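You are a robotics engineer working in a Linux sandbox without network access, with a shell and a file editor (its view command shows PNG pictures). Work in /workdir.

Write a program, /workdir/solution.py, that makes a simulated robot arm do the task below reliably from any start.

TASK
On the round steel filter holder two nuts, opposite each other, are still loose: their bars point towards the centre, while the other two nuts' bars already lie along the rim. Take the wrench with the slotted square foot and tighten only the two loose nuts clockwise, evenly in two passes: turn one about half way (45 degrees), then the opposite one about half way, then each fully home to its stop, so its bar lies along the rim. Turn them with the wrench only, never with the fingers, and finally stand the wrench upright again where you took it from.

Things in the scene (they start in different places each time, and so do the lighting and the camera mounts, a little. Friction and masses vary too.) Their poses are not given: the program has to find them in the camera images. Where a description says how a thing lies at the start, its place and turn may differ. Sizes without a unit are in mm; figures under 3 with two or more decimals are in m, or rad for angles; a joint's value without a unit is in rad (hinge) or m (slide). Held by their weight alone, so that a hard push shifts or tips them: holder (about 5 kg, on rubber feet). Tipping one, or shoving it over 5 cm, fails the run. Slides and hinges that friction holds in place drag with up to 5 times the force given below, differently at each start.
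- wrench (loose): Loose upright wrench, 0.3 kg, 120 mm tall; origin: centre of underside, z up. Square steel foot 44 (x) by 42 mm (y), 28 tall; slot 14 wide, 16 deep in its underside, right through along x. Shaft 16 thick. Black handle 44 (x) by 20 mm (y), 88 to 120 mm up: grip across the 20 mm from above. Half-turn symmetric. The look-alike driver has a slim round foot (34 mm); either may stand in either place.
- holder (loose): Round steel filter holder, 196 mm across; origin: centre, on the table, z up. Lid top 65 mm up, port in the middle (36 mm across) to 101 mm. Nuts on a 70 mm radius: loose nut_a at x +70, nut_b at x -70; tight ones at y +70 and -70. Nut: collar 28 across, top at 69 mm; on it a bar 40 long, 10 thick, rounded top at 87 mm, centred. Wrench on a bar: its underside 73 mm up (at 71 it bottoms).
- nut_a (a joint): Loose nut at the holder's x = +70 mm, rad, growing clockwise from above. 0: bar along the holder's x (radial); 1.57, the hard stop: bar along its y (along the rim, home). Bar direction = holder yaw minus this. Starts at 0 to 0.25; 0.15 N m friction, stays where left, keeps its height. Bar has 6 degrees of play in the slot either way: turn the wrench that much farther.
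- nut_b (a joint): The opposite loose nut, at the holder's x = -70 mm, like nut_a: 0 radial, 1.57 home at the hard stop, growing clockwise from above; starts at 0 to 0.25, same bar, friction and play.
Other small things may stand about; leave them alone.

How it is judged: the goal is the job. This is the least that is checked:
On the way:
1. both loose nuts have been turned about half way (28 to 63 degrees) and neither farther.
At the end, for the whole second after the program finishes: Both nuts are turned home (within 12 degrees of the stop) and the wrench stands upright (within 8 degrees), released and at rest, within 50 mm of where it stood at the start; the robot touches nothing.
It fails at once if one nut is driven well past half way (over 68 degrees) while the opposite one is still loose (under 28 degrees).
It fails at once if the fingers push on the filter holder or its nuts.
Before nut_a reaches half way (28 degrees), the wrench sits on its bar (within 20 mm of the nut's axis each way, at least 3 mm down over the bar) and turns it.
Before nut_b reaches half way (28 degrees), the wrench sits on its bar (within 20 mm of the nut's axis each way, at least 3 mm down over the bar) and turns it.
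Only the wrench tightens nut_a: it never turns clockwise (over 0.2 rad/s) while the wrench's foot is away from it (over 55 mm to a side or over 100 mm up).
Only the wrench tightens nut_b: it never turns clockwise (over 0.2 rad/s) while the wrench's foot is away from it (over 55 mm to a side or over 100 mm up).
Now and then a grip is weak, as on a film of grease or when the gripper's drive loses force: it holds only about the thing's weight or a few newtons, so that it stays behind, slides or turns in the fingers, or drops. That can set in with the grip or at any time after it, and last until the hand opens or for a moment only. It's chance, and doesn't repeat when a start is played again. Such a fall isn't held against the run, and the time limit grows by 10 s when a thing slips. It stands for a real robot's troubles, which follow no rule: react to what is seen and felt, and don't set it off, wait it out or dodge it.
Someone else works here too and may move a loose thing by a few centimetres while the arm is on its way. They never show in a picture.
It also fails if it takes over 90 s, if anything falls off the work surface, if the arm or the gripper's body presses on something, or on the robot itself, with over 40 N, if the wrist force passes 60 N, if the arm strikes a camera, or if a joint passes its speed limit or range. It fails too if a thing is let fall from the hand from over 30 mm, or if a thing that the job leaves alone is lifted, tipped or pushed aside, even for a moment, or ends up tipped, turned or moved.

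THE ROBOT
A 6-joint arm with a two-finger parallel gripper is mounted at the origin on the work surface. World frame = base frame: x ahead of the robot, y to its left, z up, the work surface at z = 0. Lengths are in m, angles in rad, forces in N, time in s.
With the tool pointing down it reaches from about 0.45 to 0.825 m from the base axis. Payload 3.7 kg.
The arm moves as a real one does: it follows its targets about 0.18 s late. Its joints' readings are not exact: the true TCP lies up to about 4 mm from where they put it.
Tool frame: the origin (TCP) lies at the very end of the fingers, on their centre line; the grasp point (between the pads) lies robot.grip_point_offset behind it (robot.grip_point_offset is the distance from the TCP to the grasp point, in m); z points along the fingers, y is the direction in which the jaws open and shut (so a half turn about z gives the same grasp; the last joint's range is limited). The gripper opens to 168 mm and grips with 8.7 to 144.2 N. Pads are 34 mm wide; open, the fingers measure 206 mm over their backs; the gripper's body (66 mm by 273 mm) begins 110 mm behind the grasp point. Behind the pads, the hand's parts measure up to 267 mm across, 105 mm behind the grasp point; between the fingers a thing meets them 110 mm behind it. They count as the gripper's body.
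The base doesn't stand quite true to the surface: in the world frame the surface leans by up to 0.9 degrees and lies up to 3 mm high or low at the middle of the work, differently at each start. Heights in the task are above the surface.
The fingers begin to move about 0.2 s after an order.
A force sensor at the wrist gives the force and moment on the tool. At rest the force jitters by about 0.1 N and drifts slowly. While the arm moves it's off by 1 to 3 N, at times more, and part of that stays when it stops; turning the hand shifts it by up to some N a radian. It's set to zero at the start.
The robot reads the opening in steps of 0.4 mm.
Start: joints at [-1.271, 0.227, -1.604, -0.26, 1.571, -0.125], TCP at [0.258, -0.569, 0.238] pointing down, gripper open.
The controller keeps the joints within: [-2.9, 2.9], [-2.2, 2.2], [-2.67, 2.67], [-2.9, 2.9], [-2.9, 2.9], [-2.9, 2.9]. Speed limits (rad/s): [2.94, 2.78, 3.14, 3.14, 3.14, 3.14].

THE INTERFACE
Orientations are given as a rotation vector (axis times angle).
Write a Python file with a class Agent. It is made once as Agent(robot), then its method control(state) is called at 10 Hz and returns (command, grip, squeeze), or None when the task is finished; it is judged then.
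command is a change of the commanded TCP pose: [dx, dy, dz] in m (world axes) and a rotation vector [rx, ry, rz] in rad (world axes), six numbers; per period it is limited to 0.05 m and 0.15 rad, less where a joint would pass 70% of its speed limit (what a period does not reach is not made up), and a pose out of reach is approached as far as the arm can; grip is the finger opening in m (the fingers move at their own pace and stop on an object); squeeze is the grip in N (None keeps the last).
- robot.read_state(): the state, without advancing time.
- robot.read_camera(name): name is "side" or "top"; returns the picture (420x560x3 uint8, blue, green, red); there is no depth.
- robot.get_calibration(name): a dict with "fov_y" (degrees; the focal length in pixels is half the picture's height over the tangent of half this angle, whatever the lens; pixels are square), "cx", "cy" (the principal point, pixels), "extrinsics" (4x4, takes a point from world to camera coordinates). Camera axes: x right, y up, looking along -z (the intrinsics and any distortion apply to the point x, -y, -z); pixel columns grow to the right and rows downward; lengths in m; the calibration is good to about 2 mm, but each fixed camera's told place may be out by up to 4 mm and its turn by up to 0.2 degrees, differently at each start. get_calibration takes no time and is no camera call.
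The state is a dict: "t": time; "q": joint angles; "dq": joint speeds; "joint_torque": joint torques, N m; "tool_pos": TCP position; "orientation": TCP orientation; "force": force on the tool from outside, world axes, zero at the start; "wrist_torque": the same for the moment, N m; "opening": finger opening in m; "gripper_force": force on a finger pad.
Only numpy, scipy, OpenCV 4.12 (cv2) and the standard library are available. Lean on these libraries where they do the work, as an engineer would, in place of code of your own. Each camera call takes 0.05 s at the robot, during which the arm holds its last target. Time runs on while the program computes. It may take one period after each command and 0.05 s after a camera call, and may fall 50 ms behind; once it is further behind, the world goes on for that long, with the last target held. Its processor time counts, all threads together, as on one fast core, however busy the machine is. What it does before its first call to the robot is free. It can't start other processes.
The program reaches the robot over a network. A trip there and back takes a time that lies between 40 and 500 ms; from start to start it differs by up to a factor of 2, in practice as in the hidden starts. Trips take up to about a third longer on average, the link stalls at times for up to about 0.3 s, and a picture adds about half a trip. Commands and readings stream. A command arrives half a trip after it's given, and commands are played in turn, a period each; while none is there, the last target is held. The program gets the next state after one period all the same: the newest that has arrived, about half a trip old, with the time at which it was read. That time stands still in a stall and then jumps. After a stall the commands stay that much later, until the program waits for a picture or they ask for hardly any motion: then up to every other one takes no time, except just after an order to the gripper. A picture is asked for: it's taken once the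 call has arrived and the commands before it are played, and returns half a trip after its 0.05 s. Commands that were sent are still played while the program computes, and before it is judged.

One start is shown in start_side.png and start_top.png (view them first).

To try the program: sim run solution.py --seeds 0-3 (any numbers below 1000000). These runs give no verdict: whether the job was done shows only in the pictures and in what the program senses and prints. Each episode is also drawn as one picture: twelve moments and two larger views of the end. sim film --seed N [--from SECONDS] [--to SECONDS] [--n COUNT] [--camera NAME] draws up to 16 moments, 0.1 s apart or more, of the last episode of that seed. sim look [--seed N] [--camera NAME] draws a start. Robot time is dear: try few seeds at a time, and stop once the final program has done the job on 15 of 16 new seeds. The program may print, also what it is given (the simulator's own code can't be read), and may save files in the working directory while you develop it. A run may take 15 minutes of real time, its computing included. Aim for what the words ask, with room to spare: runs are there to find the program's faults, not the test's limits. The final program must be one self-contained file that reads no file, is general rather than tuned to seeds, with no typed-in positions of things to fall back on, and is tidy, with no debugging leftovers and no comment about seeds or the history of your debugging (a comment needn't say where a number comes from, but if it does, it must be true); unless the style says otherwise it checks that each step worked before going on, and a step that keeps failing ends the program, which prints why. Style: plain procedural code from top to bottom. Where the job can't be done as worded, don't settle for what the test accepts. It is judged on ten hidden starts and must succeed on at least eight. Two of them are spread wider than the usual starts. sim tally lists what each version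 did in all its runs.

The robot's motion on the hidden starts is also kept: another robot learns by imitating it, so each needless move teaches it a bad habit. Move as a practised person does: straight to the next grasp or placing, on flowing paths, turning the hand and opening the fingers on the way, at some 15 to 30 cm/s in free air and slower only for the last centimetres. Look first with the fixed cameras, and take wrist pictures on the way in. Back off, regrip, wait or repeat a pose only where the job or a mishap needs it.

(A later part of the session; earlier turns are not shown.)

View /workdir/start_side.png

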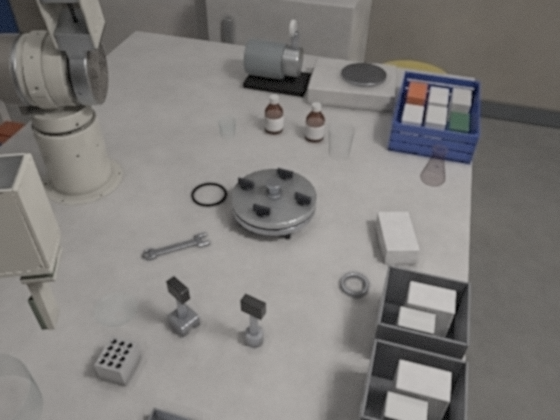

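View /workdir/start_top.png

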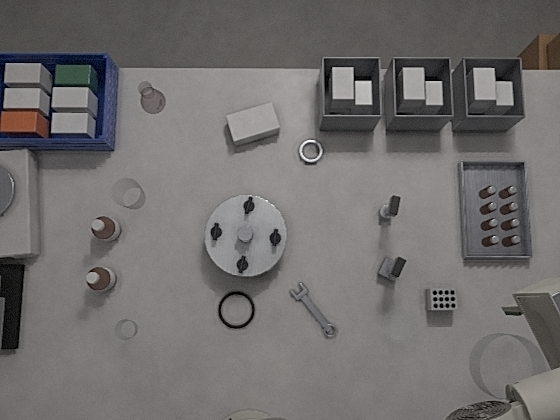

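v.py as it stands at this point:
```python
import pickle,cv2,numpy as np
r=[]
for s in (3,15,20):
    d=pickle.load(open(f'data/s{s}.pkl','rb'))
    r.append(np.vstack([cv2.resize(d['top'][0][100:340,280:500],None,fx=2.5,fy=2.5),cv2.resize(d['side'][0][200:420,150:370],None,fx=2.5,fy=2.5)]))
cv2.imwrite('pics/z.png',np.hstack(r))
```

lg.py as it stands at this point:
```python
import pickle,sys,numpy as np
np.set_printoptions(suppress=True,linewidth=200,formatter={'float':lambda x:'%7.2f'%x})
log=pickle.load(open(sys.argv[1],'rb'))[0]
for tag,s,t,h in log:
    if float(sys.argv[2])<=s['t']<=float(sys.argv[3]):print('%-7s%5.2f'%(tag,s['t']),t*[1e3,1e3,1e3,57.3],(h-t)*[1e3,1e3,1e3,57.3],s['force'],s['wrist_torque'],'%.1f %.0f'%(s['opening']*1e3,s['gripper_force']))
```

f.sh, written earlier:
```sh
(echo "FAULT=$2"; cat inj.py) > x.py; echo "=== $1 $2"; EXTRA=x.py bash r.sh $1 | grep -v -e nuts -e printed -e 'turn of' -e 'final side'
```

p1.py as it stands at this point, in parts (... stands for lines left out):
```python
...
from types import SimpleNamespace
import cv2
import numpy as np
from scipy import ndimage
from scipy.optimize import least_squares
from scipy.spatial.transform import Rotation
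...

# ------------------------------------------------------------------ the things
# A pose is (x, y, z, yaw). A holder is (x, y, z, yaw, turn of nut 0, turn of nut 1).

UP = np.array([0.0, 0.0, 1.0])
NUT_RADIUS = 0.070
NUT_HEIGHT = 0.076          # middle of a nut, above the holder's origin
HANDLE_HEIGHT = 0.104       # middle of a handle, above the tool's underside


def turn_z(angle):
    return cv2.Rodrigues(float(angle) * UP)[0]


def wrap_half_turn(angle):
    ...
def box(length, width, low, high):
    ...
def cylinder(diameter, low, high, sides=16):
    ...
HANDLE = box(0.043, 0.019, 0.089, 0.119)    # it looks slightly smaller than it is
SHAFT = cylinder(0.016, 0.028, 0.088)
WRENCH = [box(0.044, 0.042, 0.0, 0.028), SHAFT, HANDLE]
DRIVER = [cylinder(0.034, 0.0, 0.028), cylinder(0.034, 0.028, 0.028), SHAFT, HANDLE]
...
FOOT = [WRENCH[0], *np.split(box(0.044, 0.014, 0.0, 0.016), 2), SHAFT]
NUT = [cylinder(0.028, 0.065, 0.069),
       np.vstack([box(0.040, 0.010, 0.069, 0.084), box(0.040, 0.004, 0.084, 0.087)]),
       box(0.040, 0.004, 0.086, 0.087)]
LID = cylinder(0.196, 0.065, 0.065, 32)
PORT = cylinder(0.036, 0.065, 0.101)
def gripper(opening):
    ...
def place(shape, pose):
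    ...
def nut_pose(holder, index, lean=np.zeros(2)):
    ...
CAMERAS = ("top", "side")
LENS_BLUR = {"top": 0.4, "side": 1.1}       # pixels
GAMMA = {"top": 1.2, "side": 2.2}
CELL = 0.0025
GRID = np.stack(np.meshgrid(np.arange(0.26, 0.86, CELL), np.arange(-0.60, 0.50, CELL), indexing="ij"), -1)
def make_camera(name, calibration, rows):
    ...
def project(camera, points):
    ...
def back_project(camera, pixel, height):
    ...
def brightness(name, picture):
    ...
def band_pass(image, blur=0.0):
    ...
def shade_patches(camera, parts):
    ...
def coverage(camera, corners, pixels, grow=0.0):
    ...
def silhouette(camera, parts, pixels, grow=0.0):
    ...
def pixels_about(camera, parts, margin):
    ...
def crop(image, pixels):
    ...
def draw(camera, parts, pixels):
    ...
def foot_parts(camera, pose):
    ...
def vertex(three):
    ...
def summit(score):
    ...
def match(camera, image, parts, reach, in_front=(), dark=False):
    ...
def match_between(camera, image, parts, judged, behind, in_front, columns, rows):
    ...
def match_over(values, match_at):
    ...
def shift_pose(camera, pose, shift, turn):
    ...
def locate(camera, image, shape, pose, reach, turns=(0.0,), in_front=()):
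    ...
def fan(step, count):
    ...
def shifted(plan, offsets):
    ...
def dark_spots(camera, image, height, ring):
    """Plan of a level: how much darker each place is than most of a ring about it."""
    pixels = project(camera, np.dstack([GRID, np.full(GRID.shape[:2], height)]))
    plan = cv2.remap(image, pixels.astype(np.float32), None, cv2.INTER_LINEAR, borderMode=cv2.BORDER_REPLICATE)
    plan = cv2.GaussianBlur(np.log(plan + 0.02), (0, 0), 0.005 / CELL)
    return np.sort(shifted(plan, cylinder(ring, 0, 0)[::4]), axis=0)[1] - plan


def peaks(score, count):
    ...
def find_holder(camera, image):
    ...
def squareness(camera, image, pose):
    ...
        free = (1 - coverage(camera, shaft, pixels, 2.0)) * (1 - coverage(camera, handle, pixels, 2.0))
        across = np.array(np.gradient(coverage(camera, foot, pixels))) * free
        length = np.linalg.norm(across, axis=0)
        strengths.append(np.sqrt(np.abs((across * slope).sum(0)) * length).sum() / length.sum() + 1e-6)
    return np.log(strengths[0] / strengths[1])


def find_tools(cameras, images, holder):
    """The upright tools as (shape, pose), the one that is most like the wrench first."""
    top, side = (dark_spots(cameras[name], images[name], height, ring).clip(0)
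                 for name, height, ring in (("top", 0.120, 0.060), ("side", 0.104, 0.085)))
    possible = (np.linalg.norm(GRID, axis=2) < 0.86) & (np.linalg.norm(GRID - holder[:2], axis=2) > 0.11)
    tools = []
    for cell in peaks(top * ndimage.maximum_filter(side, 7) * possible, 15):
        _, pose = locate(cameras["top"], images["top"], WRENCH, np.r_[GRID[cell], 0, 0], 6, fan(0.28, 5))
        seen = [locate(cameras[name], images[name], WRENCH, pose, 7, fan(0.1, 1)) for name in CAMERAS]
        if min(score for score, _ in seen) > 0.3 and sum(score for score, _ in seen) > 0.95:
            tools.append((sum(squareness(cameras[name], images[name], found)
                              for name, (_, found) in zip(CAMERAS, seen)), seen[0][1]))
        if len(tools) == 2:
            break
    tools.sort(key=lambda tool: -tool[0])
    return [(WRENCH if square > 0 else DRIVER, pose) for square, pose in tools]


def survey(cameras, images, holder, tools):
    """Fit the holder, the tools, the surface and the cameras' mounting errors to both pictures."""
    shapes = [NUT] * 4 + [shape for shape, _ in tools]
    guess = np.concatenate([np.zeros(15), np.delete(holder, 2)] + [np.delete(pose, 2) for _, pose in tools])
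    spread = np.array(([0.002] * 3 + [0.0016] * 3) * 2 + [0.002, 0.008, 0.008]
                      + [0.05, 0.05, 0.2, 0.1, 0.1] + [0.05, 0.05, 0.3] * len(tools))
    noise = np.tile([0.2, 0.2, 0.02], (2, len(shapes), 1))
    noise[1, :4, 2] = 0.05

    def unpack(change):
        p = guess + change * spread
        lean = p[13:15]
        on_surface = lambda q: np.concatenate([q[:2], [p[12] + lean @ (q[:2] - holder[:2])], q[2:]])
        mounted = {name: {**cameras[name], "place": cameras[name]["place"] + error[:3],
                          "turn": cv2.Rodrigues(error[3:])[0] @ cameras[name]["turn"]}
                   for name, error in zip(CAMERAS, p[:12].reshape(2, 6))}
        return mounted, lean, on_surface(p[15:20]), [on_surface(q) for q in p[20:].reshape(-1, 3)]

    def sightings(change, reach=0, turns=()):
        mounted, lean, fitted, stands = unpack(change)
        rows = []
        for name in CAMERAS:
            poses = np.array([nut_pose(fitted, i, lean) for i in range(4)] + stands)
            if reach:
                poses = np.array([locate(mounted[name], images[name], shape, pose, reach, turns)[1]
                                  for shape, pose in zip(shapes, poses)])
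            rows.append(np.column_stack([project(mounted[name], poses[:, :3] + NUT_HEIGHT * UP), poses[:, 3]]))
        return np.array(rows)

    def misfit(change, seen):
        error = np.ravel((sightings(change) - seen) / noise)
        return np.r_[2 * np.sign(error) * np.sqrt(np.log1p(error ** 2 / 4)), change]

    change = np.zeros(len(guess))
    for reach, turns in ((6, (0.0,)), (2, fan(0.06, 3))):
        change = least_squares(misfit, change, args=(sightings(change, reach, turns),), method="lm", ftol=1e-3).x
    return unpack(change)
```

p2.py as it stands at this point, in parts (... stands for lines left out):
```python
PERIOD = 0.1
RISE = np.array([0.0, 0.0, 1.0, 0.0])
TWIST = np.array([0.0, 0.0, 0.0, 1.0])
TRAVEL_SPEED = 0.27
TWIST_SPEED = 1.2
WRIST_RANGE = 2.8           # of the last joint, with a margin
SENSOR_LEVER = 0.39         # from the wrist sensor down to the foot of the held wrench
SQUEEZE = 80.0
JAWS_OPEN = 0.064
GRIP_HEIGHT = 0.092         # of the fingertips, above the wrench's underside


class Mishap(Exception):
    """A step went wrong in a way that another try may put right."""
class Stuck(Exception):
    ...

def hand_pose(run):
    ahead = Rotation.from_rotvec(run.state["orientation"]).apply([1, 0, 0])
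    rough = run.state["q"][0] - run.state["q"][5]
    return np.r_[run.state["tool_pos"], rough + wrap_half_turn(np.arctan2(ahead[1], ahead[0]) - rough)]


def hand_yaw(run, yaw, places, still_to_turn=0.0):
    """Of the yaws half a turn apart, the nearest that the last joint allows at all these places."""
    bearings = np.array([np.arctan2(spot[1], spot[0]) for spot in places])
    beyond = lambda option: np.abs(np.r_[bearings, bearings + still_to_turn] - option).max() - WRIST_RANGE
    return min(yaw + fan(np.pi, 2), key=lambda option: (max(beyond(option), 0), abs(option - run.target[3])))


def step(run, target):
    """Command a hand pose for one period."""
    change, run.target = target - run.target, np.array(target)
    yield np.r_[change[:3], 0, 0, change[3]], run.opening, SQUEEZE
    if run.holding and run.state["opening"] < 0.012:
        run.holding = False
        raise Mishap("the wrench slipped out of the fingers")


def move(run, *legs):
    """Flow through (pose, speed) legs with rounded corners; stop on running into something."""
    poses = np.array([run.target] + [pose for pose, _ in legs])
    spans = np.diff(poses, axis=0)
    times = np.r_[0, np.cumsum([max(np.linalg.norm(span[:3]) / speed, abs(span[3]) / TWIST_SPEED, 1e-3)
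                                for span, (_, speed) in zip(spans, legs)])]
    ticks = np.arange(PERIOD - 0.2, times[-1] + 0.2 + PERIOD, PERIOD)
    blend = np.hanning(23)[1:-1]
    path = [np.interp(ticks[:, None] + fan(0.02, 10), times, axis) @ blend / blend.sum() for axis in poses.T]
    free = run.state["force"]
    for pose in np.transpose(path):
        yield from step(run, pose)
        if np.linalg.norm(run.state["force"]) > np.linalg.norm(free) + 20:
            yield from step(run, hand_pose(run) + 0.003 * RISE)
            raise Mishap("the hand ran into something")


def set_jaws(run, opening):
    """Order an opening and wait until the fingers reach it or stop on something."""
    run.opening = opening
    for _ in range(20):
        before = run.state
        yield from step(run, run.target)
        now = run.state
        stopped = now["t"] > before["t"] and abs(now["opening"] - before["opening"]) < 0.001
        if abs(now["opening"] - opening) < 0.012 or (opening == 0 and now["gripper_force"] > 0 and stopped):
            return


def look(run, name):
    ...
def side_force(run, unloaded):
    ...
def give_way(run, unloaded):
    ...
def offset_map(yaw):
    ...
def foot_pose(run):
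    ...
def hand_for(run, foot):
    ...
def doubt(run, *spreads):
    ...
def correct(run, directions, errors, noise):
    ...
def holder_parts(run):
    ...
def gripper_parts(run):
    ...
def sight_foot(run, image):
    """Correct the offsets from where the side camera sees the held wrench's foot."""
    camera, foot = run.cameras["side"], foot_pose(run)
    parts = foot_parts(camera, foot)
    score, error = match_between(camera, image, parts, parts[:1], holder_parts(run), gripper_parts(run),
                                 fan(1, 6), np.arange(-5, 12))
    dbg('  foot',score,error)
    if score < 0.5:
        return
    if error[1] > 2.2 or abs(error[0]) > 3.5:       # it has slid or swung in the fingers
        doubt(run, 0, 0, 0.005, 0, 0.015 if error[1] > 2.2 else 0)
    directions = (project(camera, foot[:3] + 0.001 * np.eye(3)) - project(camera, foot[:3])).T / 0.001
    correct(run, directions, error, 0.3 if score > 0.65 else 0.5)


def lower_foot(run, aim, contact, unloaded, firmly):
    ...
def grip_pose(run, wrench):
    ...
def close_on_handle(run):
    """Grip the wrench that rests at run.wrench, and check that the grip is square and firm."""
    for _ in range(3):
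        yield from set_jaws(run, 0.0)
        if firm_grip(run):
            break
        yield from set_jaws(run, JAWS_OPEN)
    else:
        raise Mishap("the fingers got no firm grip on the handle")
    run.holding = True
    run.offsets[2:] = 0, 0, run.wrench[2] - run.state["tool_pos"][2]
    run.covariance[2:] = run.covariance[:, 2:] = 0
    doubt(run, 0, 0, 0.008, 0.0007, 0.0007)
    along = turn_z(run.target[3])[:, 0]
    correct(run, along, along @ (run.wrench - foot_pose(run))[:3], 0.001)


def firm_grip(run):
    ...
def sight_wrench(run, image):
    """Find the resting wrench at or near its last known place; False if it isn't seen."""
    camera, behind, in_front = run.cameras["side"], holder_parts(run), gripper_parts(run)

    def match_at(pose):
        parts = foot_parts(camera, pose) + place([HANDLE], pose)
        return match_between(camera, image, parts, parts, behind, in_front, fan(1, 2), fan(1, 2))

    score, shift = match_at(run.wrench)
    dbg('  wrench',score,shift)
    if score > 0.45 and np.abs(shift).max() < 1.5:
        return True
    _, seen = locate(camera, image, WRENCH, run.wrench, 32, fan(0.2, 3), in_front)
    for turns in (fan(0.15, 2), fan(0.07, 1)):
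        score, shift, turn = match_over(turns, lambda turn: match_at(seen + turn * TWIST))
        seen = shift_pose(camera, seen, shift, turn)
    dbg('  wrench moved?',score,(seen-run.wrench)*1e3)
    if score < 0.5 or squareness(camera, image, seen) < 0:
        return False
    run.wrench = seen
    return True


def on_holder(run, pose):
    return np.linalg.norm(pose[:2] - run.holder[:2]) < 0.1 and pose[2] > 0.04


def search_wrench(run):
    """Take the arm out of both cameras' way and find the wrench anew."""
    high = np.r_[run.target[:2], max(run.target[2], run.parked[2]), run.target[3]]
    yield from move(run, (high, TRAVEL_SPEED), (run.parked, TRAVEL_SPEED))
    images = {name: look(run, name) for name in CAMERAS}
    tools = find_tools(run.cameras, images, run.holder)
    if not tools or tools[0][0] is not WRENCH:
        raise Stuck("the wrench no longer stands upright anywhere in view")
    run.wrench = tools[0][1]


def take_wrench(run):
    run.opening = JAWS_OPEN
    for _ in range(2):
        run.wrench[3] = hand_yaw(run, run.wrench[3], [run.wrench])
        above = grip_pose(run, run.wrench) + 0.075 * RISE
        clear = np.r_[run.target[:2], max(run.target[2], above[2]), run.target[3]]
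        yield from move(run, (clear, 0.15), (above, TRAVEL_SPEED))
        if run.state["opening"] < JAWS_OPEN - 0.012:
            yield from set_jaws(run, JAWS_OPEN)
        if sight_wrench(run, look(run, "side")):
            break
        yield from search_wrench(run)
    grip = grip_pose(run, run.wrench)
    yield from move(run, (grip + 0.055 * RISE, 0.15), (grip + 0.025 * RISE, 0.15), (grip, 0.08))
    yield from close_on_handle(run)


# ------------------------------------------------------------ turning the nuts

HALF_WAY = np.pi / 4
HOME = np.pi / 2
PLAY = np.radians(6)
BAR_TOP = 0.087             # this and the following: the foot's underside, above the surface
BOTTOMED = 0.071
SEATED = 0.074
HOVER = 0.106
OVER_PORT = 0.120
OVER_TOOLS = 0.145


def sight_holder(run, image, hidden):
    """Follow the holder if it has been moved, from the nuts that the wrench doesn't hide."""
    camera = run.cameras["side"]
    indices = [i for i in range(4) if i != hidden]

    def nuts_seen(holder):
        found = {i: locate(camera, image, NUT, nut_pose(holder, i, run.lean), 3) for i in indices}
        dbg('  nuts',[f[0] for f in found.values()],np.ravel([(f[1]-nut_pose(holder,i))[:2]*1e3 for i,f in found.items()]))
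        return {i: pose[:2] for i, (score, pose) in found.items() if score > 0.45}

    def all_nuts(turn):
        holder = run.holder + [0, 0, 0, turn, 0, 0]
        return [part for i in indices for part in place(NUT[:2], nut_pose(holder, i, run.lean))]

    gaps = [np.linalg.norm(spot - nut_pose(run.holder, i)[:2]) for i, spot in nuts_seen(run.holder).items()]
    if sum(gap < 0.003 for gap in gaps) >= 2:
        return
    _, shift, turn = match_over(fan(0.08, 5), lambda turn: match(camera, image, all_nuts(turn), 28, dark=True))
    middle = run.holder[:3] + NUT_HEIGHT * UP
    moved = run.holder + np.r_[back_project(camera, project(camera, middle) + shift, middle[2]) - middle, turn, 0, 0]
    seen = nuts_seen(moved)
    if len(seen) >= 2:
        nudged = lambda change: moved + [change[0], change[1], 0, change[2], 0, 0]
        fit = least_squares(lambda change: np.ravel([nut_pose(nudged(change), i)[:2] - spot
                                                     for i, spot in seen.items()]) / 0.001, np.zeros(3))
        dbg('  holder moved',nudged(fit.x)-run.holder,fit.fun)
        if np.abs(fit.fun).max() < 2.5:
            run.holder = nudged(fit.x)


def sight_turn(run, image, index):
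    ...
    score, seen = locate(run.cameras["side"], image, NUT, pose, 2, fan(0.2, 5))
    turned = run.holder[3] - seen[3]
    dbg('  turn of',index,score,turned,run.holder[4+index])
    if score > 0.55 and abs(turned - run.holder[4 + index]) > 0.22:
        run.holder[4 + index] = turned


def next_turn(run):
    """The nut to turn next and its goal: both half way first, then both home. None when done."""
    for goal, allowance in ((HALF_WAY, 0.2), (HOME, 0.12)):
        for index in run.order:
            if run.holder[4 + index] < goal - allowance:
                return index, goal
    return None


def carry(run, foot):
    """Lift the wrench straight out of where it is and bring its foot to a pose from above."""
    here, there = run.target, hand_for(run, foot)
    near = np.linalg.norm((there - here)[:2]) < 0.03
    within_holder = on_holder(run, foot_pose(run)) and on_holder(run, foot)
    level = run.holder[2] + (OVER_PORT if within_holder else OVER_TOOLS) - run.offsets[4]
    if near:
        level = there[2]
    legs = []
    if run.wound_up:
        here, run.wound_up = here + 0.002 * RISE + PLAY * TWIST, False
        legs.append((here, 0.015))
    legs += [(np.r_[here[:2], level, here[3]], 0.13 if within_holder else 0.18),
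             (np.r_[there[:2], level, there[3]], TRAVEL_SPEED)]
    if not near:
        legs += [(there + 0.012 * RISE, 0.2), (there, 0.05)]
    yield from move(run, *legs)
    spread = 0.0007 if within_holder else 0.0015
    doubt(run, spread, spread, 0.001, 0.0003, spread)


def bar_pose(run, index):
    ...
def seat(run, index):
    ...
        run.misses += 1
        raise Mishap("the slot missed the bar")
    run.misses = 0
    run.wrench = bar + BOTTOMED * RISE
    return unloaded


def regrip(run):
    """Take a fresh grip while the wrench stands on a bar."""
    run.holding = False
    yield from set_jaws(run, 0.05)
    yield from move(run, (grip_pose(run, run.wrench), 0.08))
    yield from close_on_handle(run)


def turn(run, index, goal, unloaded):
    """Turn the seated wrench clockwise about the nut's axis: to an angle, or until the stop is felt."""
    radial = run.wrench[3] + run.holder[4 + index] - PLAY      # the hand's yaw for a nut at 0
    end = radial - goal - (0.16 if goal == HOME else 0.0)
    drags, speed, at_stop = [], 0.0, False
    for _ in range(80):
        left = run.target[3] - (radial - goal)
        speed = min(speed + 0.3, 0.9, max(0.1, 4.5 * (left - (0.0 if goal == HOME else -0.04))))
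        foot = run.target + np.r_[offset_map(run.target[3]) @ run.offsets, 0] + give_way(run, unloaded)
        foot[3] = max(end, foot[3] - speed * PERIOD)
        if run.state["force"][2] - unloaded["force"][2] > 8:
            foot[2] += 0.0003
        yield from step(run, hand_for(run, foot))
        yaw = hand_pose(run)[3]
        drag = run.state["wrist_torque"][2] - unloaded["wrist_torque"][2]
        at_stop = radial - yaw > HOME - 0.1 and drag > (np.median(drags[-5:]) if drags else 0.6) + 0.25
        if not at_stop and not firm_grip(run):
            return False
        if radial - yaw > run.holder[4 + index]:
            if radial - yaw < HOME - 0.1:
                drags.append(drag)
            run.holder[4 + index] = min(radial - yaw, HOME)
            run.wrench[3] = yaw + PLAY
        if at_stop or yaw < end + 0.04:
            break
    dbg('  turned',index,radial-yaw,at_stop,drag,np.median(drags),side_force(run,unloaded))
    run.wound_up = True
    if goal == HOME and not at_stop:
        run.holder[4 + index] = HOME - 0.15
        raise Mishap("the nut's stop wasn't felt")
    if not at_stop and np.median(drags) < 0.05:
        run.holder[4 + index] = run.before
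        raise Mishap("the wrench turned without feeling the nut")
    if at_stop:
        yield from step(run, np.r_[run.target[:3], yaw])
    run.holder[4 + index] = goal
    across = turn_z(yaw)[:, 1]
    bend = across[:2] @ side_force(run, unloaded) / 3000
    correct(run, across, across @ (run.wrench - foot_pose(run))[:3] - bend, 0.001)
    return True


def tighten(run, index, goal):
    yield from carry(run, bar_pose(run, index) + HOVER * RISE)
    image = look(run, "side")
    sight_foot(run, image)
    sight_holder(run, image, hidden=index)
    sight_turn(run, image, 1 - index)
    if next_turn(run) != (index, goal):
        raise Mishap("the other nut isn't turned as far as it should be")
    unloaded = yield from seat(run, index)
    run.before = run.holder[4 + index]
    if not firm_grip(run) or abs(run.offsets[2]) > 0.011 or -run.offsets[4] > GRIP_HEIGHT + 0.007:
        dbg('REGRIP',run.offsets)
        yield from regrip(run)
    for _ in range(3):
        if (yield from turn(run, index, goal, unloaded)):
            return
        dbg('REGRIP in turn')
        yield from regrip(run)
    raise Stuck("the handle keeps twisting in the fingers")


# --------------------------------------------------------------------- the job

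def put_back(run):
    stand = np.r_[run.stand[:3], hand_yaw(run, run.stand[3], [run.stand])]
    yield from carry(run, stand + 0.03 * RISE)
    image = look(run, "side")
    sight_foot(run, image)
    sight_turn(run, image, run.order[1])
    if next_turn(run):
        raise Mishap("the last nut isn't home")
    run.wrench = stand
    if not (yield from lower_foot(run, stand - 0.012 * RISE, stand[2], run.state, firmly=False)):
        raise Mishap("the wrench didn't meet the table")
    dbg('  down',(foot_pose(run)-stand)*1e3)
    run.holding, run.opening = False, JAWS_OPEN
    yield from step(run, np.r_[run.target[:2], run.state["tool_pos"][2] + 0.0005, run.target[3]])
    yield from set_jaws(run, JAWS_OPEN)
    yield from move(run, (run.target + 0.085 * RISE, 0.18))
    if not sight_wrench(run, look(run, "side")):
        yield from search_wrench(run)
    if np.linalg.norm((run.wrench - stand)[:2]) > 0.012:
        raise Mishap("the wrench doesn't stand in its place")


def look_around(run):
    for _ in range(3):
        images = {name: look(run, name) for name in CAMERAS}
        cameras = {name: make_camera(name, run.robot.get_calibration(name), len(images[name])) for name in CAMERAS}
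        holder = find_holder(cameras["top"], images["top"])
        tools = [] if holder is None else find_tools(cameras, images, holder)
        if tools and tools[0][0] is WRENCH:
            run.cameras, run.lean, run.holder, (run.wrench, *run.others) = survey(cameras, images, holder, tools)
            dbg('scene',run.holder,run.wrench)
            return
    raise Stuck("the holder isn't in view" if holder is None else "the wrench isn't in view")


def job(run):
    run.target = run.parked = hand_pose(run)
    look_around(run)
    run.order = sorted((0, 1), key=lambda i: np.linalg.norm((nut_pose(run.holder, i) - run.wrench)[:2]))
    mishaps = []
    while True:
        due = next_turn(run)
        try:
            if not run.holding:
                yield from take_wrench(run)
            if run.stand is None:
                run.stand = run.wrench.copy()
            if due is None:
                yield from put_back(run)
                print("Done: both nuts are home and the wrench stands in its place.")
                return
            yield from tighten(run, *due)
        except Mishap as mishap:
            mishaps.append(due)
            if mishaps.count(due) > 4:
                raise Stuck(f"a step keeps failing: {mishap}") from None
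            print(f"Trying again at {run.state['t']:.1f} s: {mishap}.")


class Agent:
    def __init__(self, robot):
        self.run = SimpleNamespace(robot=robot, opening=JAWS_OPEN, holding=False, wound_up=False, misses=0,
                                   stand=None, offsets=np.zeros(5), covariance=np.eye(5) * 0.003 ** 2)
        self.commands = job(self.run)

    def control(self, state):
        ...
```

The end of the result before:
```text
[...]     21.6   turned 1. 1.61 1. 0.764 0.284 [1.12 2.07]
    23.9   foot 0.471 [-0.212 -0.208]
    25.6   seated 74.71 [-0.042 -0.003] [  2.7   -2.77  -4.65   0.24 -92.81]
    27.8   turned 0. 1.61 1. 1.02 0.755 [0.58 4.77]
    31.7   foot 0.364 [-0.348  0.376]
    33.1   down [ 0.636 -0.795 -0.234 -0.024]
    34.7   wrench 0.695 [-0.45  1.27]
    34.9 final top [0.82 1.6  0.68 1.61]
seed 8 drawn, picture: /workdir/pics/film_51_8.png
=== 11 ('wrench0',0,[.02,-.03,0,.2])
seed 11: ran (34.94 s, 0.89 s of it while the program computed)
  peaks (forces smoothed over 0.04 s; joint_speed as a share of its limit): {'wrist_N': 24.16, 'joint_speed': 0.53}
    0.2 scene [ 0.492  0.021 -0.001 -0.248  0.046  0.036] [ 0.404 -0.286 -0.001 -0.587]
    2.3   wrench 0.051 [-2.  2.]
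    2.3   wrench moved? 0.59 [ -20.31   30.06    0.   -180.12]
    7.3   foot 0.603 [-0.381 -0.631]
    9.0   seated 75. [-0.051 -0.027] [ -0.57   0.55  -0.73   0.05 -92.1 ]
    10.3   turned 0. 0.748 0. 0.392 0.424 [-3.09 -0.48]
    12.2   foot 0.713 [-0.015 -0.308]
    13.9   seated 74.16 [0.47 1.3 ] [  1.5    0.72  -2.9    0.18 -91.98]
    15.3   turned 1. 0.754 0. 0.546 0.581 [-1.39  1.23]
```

```bash
cd /workdir; cat > v.py <<'E'
import pickle,cv2,numpy as np,sys
r=[]
for s in sys.argv[1:]:
    log,p=pickle.load(open(f'data/r{s}.pkl','rb'))
    i=[k for k,x in enumerate(p) if x[0]=='top'][1]
    r.append(np.hstack([cv2.resize(p[i][1][120:340,150:450],None,fx=3,fy=3),cv2.resize(p[i+1][1][140:360,130:430],None,fx=3,fy=3)]))
cv2.imwrite('pics/z.png',np.vstack(r))
E
python3 v.py 13 6; cp data/r13.pkl data/rf13.pkl; cp data/r6.pkl data/rf6.pkl; python3 lg.py data/r14.pkl 6.4 9 | cut -c1-50 | awk 'NR%4==0'
```

View /workdir/pics/z.png

```text
        6.77 [ 469.67 -189.79  237.00  -66.19] [  
        7.17 [ 465.78 -164.61  237.00  -38.69] [  
        7.57 [ 461.89 -139.42  237.00  -11.18] [  
        7.97 [ 458.01 -114.35  236.64   16.20] [  
        8.37 [ 456.83 -106.70  202.97   24.55] [  
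        8.74 [ 455.47 -107.16  191.11   24.55] [
```

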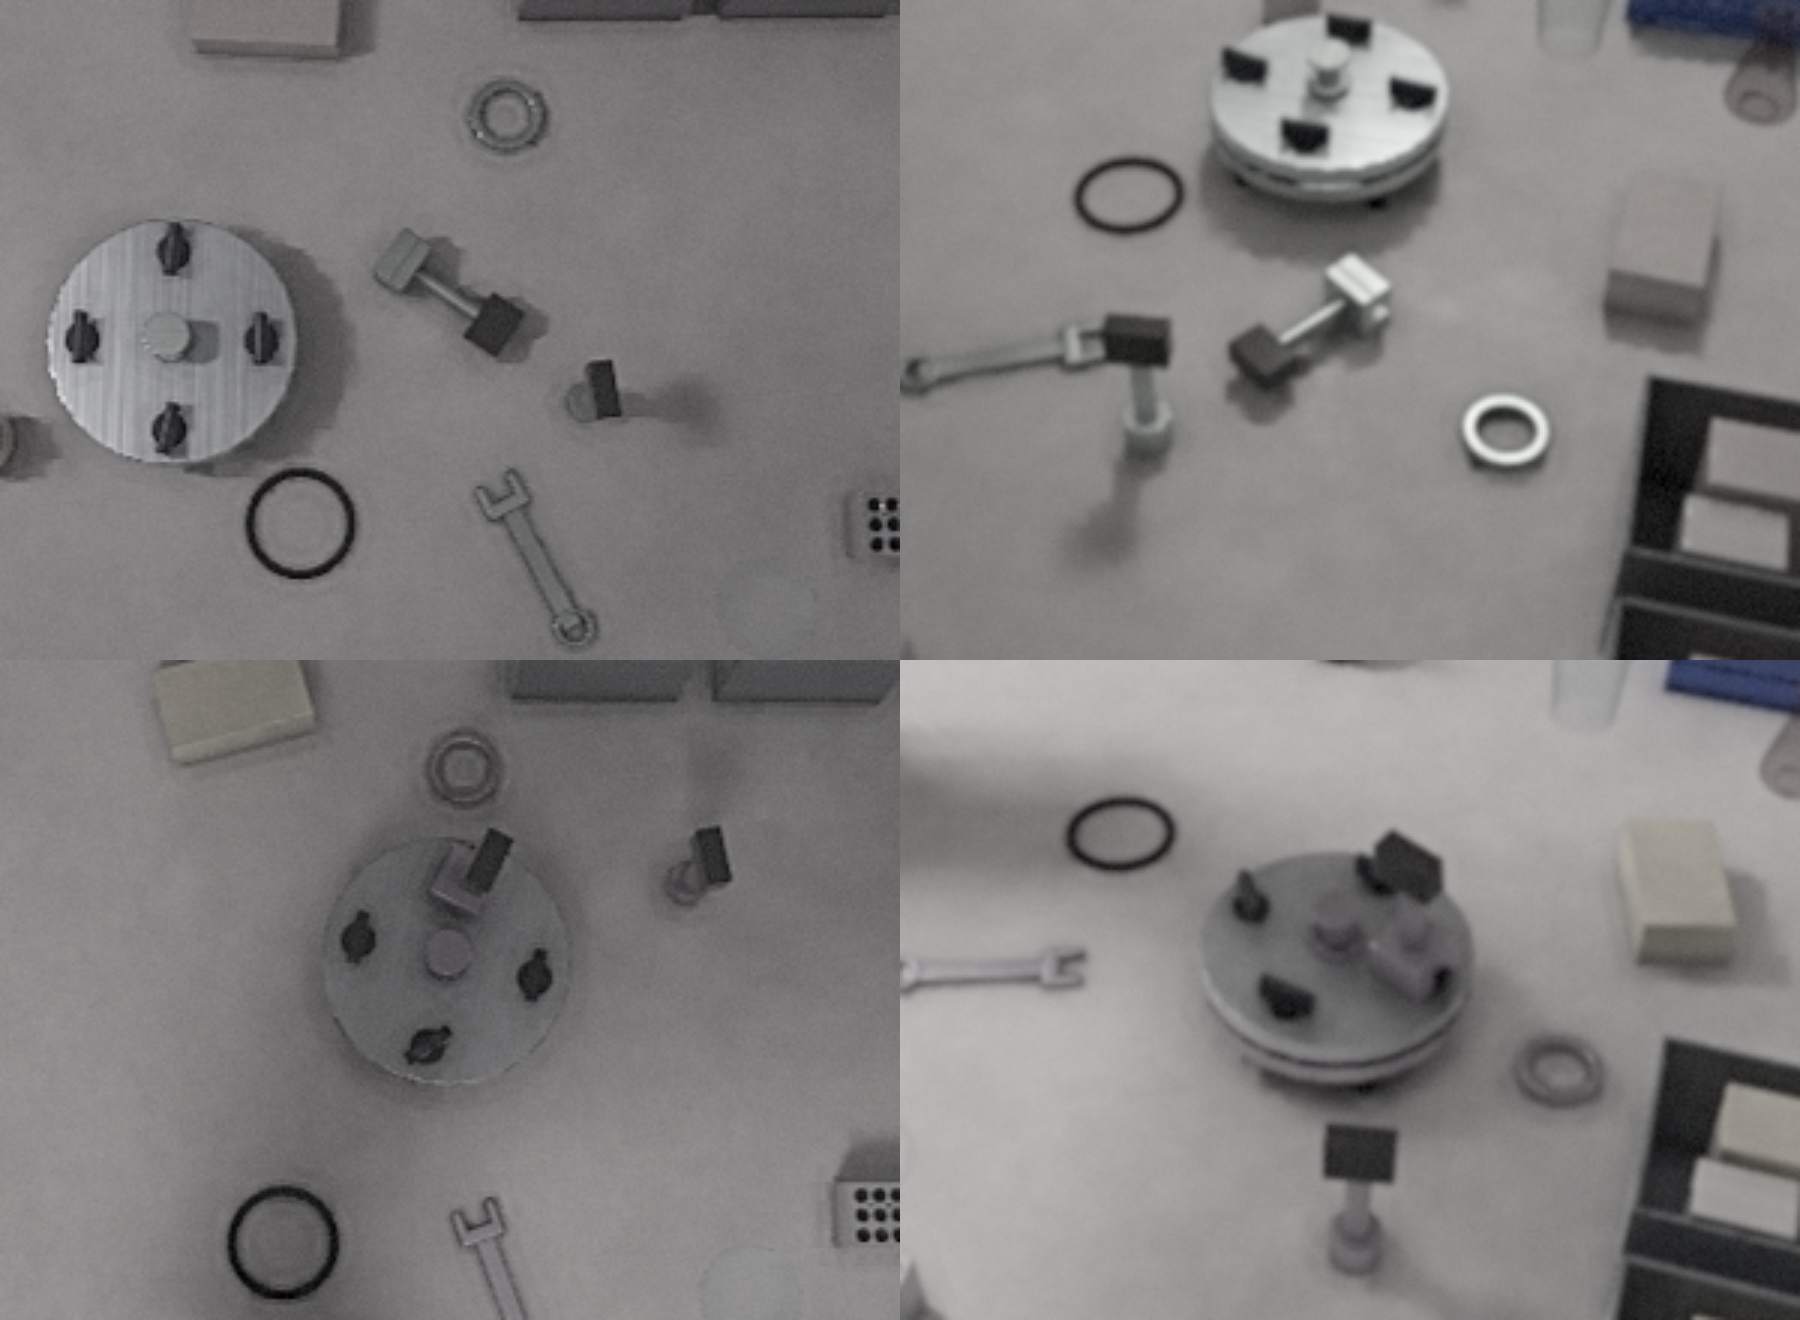

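```bash
cd /workdir; python3 - <<'E'
s=open('p1.py').read()
a=s.index("def find_tools");b=s.index("def survey")
s=s[:a]+'''def triangulate(cameras, poses):
    """The pose that both cameras agree on, and by how far their lines of sight miss each other."""
    places = [cameras[name]["place"] for name in CAMERAS]
    rays = [pose[:3] + NUT_HEIGHT * UP - start for pose, start in zip(poses, places)]
    lengths = np.linalg.lstsq(np.column_stack([rays[0], -rays[1]]), places[1] - places[0], rcond=None)[0]
    ends = [start + length * ray for start, length, ray in zip(places, lengths, rays)]
    return np.r_[np.mean(ends, axis=0) - NUT_HEIGHT * UP, poses[0][3]], np.linalg.norm(ends[0] - ends[1])


def find_tools(cameras, images, region, level=0.0):
    """Upright tools near a level as (shape, pose for each camera), the one most like the wrench first."""
    top, side = (dark_spots(cameras[name], images[name], level + height, ring).clip(0)
                 for name, height, ring in (("top", 0.120, 0.060), ("side", 0.104, 0.085)))
    tools = []
    for cell in peaks(top * ndimage.maximum_filter(side, 7) * region, 12):
        _, pose = locate(cameras["top"], images["top"], WRENCH, np.r_[GRID[cell], level, 0], 6, fan(0.28, 5))
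        scores, poses = zip(*(locate(cameras[name], images[name], WRENCH, pose, 7, fan(0.1, 1))
                              for name in CAMERAS))
        if min(scores) > 0.27 and sum(scores) > 0.95:
            tools.append((sum(squareness(cameras[name], images[name], seen)
                              for name, seen in zip(CAMERAS, poses)), poses))
        if len(tools) == 2:
            break
    tools.sort(key=lambda tool: -tool[0])
    return [(WRENCH if square > 0 else DRIVER, poses) for square, poses in tools]


'''+s[b:]
s=s.replace("[np.delete(pose, 2) for _, pose in tools]","[np.delete(seen[0], 2) for _, seen in tools]")
s=s.replace("HANDLE_HEIGHT = 0.104       # middle of a handle, above the tool's underside\n","")
s=s.replace('''    plan = cv2.remap(image, pixels.astype(np.float32), None, cv2.INTER_LINEAR, borderMode=cv2.BORDER_REPLICATE)
''','''    plan = crop(image, np.float32([pixels[..., 0], pixels[..., 1]]))
''')
open('p1.py','w').write(s)

s=open('p2.py').read()
def between(a,b,new):
    global s
    i=s.index(a);j=s.index(b,i);s=s[:i]+new+s[j:]
between("def hand_yaw","def step",'''def hand_yaw(run, yaw, places, still_to_turn=0.0, next_yaw=None):
    """Of the yaws half a turn apart that the last joint allows at these places, the one with least turning."""
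    bearings = np.array([np.arctan2(spot[1], spot[0]) for spot in places])

    def cost(option):
        beyond = np.abs(np.r_[bearings, bearings + still_to_turn] - option).max() - WRIST_RANGE
        onward = 0.0 if next_yaw is None else abs(next_yaw - option)
        return max(beyond, 0), abs(option - run.target[3]) + 0.9 * onward

    return min(yaw + fan(np.pi, 2), key=cost)


''')
between('    free = run.state["force"]','def set_jaws','''    for pose in np.transpose(path):
        heading = (pose - run.target)[:3]
        yield from step(run, pose)
        if run.state["force"] @ heading < -18 * np.linalg.norm(heading):
            yield from step(run, hand_pose(run) + 0.003 * RISE)
            raise Mishap("the hand ran into something")


''')
s=s.replace('''        run.holding = False
        raise Mishap("the wrench slipped''','''        run.holding = run.wound_up = False
        run.lost = np.linalg.norm((hand_pose(run) - run.wrench)[:2]) > 0.10
        raise Mishap("the wrench slipped''')
s=s.replace("    if score < 0.5:\n        return\n    if error","    if score < (0.42 if np.abs(error).max() < 2 else 0.52):\n        return\n    if error")
s=s.replace('''    for _ in range(3):
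        yield from set_jaws(run, 0.0)
        if firm_grip(run):
            break
        yield from set_jaws(run, JAWS_OPEN)
    else:
        raise''','''    for _ in range(2):
        yield from set_jaws(run, 0.0)
        if firm_grip(run):
            break
        yield from set_jaws(run, JAWS_OPEN)
    else:
        raise''')
s=s.replace('''        return True
    _, seen = locate(camera, image, WRENCH''','''        return True
    if on_holder(run, run.wrench):
        return False
    _, seen = locate(camera, image, WRENCH''')
between("def search_wrench","# ------------------------------------------------------------ turning",'''def clear_view(run):
    """Take the arm out of both cameras' way."""
    high = max(run.target[2], 0.26)
    yield from move(run, (np.r_[run.target[:2], high, run.target[3]], 0.18),
                    (np.r_[run.parked[:2], high, run.parked[3]], TRAVEL_SPEED))


def search_wrench(run):
    """Find the wrench anew with both cameras, on the holder or on the table."""
    yield from clear_view(run)
    images = {name: look(run, name) for name in CAMERAS}
    for region, level, leeway in ((np.linalg.norm(GRID - run.holder[:2], axis=2) < 0.11, 0.08, 0.025),
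                                  (free_table(run.holder), 0.0, 0.012)):
        for shape, poses in find_tools(run.cameras, images, region, level):
            pose, miss = triangulate(run.cameras, poses)
            dbg('  search',shape is WRENCH,pose,miss)
            if shape is WRENCH and miss < 0.004 and abs(pose[2] - level) < leeway:
                run.wrench, run.lost = pose, False
                return
    raise Stuck("the wrench has toppled or is out of view")


def free_table(holder):
    return (np.linalg.norm(GRID, axis=2) < 0.86) & (np.linalg.norm(GRID - holder[:2], axis=2) > 0.11)


def take_wrench(run, next_yaw):
    run.opening = JAWS_OPEN
    if run.state["opening"] < 0.03:
        yield from set_jaws(run, JAWS_OPEN)
    searched = run.lost
    if searched:
        yield from search_wrench(run)
    run.wrench[3] = hand_yaw(run, run.wrench[3], [run.wrench], next_yaw=next_yaw)
    above = grip_pose(run, run.wrench) + 0.075 * RISE
    clear = np.r_[run.target[:2], max(run.target[2], above[2]), run.target[3]]
    yield from move(run, (clear, 0.15), (above, TRAVEL_SPEED))
    if not sight_wrench(run, look(run, "side")) and not searched:
        run.lost = True
        raise Mishap("the wrench isn't where it was")
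    grip = grip_pose(run, run.wrench)
    yield from move(run, (grip + 0.055 * RISE, 0.15), (grip + 0.025 * RISE, 0.15), (grip, 0.08))
    yield from close_on_handle(run)


''')
between("def sight_holder","def next_turn",'''def sight_holder(run, name, image, hidden=None):
    """Check the holder's place, or follow it there, from the nuts in view; False if they aren't found."""
    camera = run.cameras[name]
    indices = [i for i in range(4) if i != hidden]

    def nuts_seen(holder):
        found = {i: locate(camera, image, NUT, nut_pose(holder, i, run.lean), 3) for i in indices}
        dbg('  nuts',[f[0] for f in found.values()],np.ravel([(f[1]-nut_pose(holder,i))[:2]*1e3 for i,f in found.items()]))
        return {i: pose[:2] for i, (score, pose) in found.items() if score > 0.4}

    def match_at(turn):
        holder = run.holder + [0, 0, 0, turn, 0, 0]
        parts = [part for i in indices for part in place(NUT[:2], nut_pose(holder, i, run.lean))]
        return match(camera, image, parts, 28, gripper_parts(run), dark=True)

    def moved_to(spot):
        return np.r_[spot[:2], run.holder[2], spot[2], run.holder[4:]]

    if any(np.linalg.norm(spot - nut_pose(run.holder, i)[:2]) < 0.002 for i, spot in nuts_seen(run.holder).items()):
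        return True
    _, shift, turn = match_over(fan(0.08, 5), match_at)
    rough = np.delete(shift_pose(camera, run.holder[:4], shift, turn), 2)
    seen = nuts_seen(moved_to(rough))
    if len(seen) < 2:
        return False
    fit = least_squares(lambda spot: np.ravel([nut_pose(moved_to(spot), i)[:2] - seen[i] for i in seen]), rough)
    dbg('  holder moved',moved_to(fit.x)-run.holder,fit.fun*1e3)
    if np.abs(fit.fun).max() > 0.0025:
        return False
    run.holder = moved_to(fit.x)
    return True


def check_turn(run, image, index):
    """If the side camera has a clear view of a nut that was turned, see that it went as far as was felt."""
    felt = run.holder[4 + index]
    if felt > HALF_WAY / 2:
        pose = nut_pose(np.r_[run.holder[:4], HALF_WAY, HALF_WAY], index, run.lean)
        score, seen = locate(run.cameras["side"], image, NUT, pose, 2, fan(0.2, 5))
        dbg('  turn of',index,score,run.holder[3] - seen[3],felt)
        if score > 0.6 and run.holder[3] - seen[3] < felt - 0.22:
            run.holder[4 + index] = run.holder[3] - seen[3]
            raise Mishap("a nut hasn't turned as far as the wrench did")


''')
between("def seat(","def regrip",'''def hover(run, index):
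    """Bring the wrench over a nut and look at the holder, the foot and the nut turned before."""
    for _ in range(3):
        expected = bar_pose(run, index)
        yield from carry(run, expected + HOVER * RISE)
        image = look(run, "side")
        if not sight_holder(run, "side", image, hidden=index):
            yield from clear_view(run)
            if not sight_holder(run, "top", look(run, "top")):
                raise Stuck("the holder is no longer in view")
            yield from carry(run, bar_pose(run, index) + HOVER * RISE)
            image = look(run, "side")
        elif np.linalg.norm((bar_pose(run, index) - expected)[:2]) > 0.006:
            continue
        sight_foot(run, image)
        check_turn(run, image, 1 - index)
        return
    raise Stuck("the holder keeps moving")


def seat(run, index):
    """Slide the slot down over a bar; returns the wrist's readings from before the contact."""
    bar, unloaded = bar_pose(run, index), run.state
    aim = bar + np.r_[turn_z(bar[3])[:, 1] * SEARCH_OFFSETS[run.misses % len(SEARCH_OFFSETS)], 0]
    if (yield from lower_foot(run, aim + SEATED * RISE, bar[2] + BAR_TOP, unloaded, firmly=True)):
        sight_foot(run, look(run, "side"))
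    height = foot_pose(run)[2] - bar[2]
    dbg('  seated',height*1e3,side_force(run,unloaded),run.offsets*1e3)
    if height > SEATED + 0.005:
        correct(run, UP, BAR_TOP - 0.001 - height, 0.002)
        doubt(run, 0.003, 0.003, 0.003, 0, 0.001)
        run.misses += 1
        raise Mishap("the slot missed the bar")
    run.misses = 0
    run.wrench = bar + BOTTOMED * RISE
    return unloaded


''')
s=s.replace("OVER_TOOLS = 0.145\n","OVER_TOOLS = 0.145\nSEARCH_OFFSETS = (0.0, 0.0, 0.005, -0.005)      # across the bar, by the number of misses\n")
between("def turn(run","# --------------------------------------------------------------------- the job",'''def turn_nut(run, index, goal, unloaded):
    """Turn the seated wrench clockwise about the nut's axis, to half way or until the stop is felt.

    Returns False if the grip gives way before that.
    """
    start = run.holder[4 + index]
    radial = run.wrench[3] + start - PLAY       # the hand's yaw as it drives a nut that stands at 0
    end = radial - goal - (0.16 if goal == HOME else 0.0)
    drags, speed, at_stop = [], 0.0, False
    for _ in range(80):
        left = run.target[3] - (radial - goal) + (0.0 if goal == HOME else 0.04)
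        speed = min(speed + 0.3, 0.9, max(0.1, 4.5 * left))
        foot = run.target + np.r_[offset_map(run.target[3]) @ run.offsets, 0] + give_way(run, unloaded)
        foot[3] = max(end, foot[3] - speed * PERIOD)
        if run.state["force"][2] - unloaded["force"][2] > 8:
            foot[2] += 0.0003
        yield from step(run, hand_for(run, foot))
        yaw = hand_pose(run)[3]
        near_stop = radial - yaw > HOME - 0.1
        drag = run.state["wrist_torque"][2] - unloaded["wrist_torque"][2]
        at_stop = near_stop and drag > (np.median(drags[-5:]) if len(drags) > 2 else 0.75) + 0.25
        if not at_stop and not firm_grip(run):
            return False
        if radial - yaw > run.holder[4 + index]:
            run.holder[4 + index] = min(radial - yaw, HOME)
            run.wrench[3] = radial + PLAY - run.holder[4 + index]
            if not near_stop:
                drags.append(drag)
        if at_stop or yaw < end + 0.04:
            break
    dbg('  turned',index,radial-yaw,at_stop,drag,np.median(drags),side_force(run,unloaded))
    run.wound_up = True
    if at_stop:
        yield from step(run, np.r_[run.target[:3], yaw])
    elif drags and np.median(drags) < 0.05:
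        run.holder[4 + index] = start
        doubt(run, 0.001, 0.001, 0.003, 0, 0.010)
        raise Mishap("the wrench turned without feeling the nut")
    elif goal == HOME:
        run.holder[4 + index] = HOME - 0.15
        raise Mishap("the nut's stop wasn't felt")
    run.holder[4 + index] = goal
    across = turn_z(yaw)[:, 1]
    bend = across[:2] @ side_force(run, unloaded) / SIDE_STIFFNESS
    correct(run, across, across @ (run.wrench - foot_pose(run))[:3] - bend, 0.001)
    return True


def tighten(run, index, goal):
    yield from hover(run, index)
    unloaded = yield from seat(run, index)
    if not firm_grip(run) or abs(run.offsets[2]) > 0.011 or -run.offsets[4] > GRIP_HEIGHT + 0.007:
        yield from regrip(run)
    for _ in range(3):
        if (yield from turn_nut(run, index, goal, unloaded)):
            return
        yield from regrip(run)
    raise Stuck("the handle keeps twisting in the fingers")


''')
s=s.replace('''    run.holding = False
    yield from set_jaws(run, 0.05)''','''    print(f"Taking a fresh grip at {run.state['t']:.1f} s: the grip is weak or the wrench has shifted in it.")
    run.holding = False
    yield from set_jaws(run, 0.05)''')
s=s.replace("SQUEEZE = 80.0","SIDE_STIFFNESS = 3000.0     # N/m, at that foot\nSQUEEZE = 80.0")
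between("    sight_turn(run, image, run.order[1])","    run.wrench = stand","    check_turn(run, image, run.order[1])\n")
s=s.replace("    run.wrench = stand\n","    run.wrench = stand.copy()\n")
s=s.replace("find_tools(cameras, images, holder)","find_tools(cameras, images, free_table(holder))").replace("(run.wrench, *run.others)","(run.wrench, *_)")
s=s.replace("yield from take_wrench(run)","yield from take_wrench(run, bar_pose(run, due[0])[3] if due else None)")
s=s.replace('''                run.stand = run.wrench.copy()
''','''                moved = (run.wrench - first_seen) * [1, 1, 0, 0]
                excess = 1 - STAND_LEEWAY / max(np.linalg.norm(moved), STAND_LEEWAY)
                run.stand = run.wrench - excess * moved
''').replace("    mishaps = []\n","    first_seen, mishaps = run.wrench.copy(), []\n")
s=s.replace("def put_back","STAND_LEEWAY = 0.04         # a wrench that someone moved goes back at most this far from its first place\n\n\ndef put_back")
s=s.replace('''holding=False, wound_up=False, misses=0,
                                   stand=None,''','''holding=False, lost=False, wound_up=False,
                                   misses=0, stand=None,''')
s=s.replace("near = np.linalg.norm((there - here)[:2]) < 0.03","near = np.linalg.norm((there - here)[:2]) < 0.025")
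open('p2.py','w').write(s)
E
bash f.sh 13 "('drop',6.2,.6)"; bash f.sh 6 "('drop',11.0,.6)" | grep -v -e turned; bash f.sh 14 "('drop',4.6,.7)"| grep -v turned;  bash f.sh 1 "('holder',5,[-.02,-.03,0,-.2,0,0])"| head -12
```

```text
=== 13 ('drop',6.2,.6)
seed 13: ran (15.55 s, 1.98 s of it while the program computed)
  peaks (forces smoothed over 0.04 s; joint_speed as a share of its limit): {'wrist_N': 4.73, 'joint_speed': 0.19}
    0.2 scene [ 0.511  0.113  0.001 -0.018  0.112  0.197] [ 0.601 -0.256 -0.001 -0.541]
    2.9   wrench 0.852 [0.004 0.008]
    Trying again at 7.5 s: the wrench slipped out of the fingers.
    12.2   search 1. [ 0.64   0.482 -0.008  0.071] 0.017
    12.2   search 0. [ 0.464 -0.218  0.001  0.144] 0.
    Stopped: the wrench has toppled or is out of view.
    13.8 final top [0.764 0.12  0.705 0.199]
seed 13 drawn, picture: /workdir/pics/film_53_13.png
=== 6 ('drop',11.0,.6)
seed 6: ran (19.28 s, 1.74 s of it while the program computed)
  peaks (forces smoothed over 0.04 s; joint_speed as a share of its limit): {'wrist_N': 29.01, 'joint_speed': 0.36}
    0.3 scene [ 0.555 -0.113  0.    -0.209  0.245  0.204] [ 0.513 -0.269  0.     0.068]
    2.9   wrench 0.629 [ 0.023 -0.102]
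    7.1   foot 0.715 [ 0.4 -1.5]
    8.7   seated 75.05 [-0.018  0.061] [  0.67   3.04  -1.4    0.13 -91.98]
    11.8   foot 0.276 [-4.1   9.58]
    Trying again at 12.2 s: the wrench slipped out of the fingers.
    16.4   search 0. [ 0.604 -0.138  0.069 -0.458] 0.001
    16.4   search 0. [ 0.629 -0.313 -0.     0.198] 0.
    Stopped: the wrench has toppled or is out of view.
    17.6 final top [0.11 1.18 0.8  0.74]
seed 6 drawn, picture: /workdir/pics/film_54_6.png
=== 14 ('drop',4.6,.7)
seed 14: ran (39.37 s, 1.09 s of it while the program computed)
  peaks (forces smoothed over 0.04 s; joint_speed as a share of its limit): {'wrist_N': 17.43, 'joint_speed': 0.29}
    0.2 scene [ 0.517 -0.071 -0.001  0.539  0.178  0.11 ] [ 0.481 -0.265 -0.     0.554]
    2.9   wrench 0.73 [0.075 0.082]
    Trying again at 5.8 s: the wrench slipped out of the fingers.
    7.3   wrench 0.734 [0.09  0.145]
    11.5   foot 0.579 [ 0.056 -0.238]
    13.1   seated 75.27 [ 0.004 -0.025] [ -0.07   0.45   0.14   0.02 -92.92]
    16.4   foot 0.83 [ 0.35  -0.219]
    18.0   seated 75.92 [0.018 0.015] [  0.19   0.69   0.47   0.05 -92.62]
    21.2   foot 0.558 [0.353 0.005]
    22.9   seated 75.86 [0.065 0.098] [  0.9    1.2    0.13   0.21 -92.87]
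    27.2   foot 0.849 [-0.14  -0.016]
    29.2   seated 73.99 [ 0.003 -0.007] [  0.67   1.24   0.08   0.18 -92.94]
    34.6   foot 0.36 [-0.301 -0.804]
    35.9   down [ 0.578 -0.902  0.075 -0.012]
    37.5   wrench 0.74 [0.17 1.23]
    37.6 final top [0.81 1.57 0.7  1.59]
seed 14 drawn, picture: /workdir/pics/film_55_14.png
=== 1 ('holder',5,[-.02,-.03,0,-.2,0,0])
seed 1: ran (35.71 s, 0.99 s of it while the program computed)
  peaks (forces smoothed over 0.04 s; joint_speed as a share of its limit): {'wrist_N': 10.29, 'joint_speed': 0.32}
    0.3 scene [ 0.588  0.046 -0.002  0.708  0.21   0.065] [ 0.582 -0.36  -0.     0.061]
    2.8   wrench 0.73 [-0.512 -0.012]
    7.7   holder moved [0.02  0.031 0.    0.191 0.    0.   ] [ 1.19  0.12 -0.98 -0.13 -0.22  0.02]
    7.7   foot 0.792 [-0.128 -0.326]
    9.4   seated 75.69 [-0.03  0.01] [ -0.6    0.53   0.06   0.05 -92.87]
    10.8   turned 1. 0.749 0. 0.684 0.737 [-0.12 -3.96]
    12.6   foot 0.753 [-0.098 -0.168]
    14.2   seated 75.5 [-0.008 -0.001] [  0.93   2.9   -2.23   0.24 -93.39]
    15.4   turned 0. 0.763 0. 0.51 0.55 [-0.268 -0.917]
```

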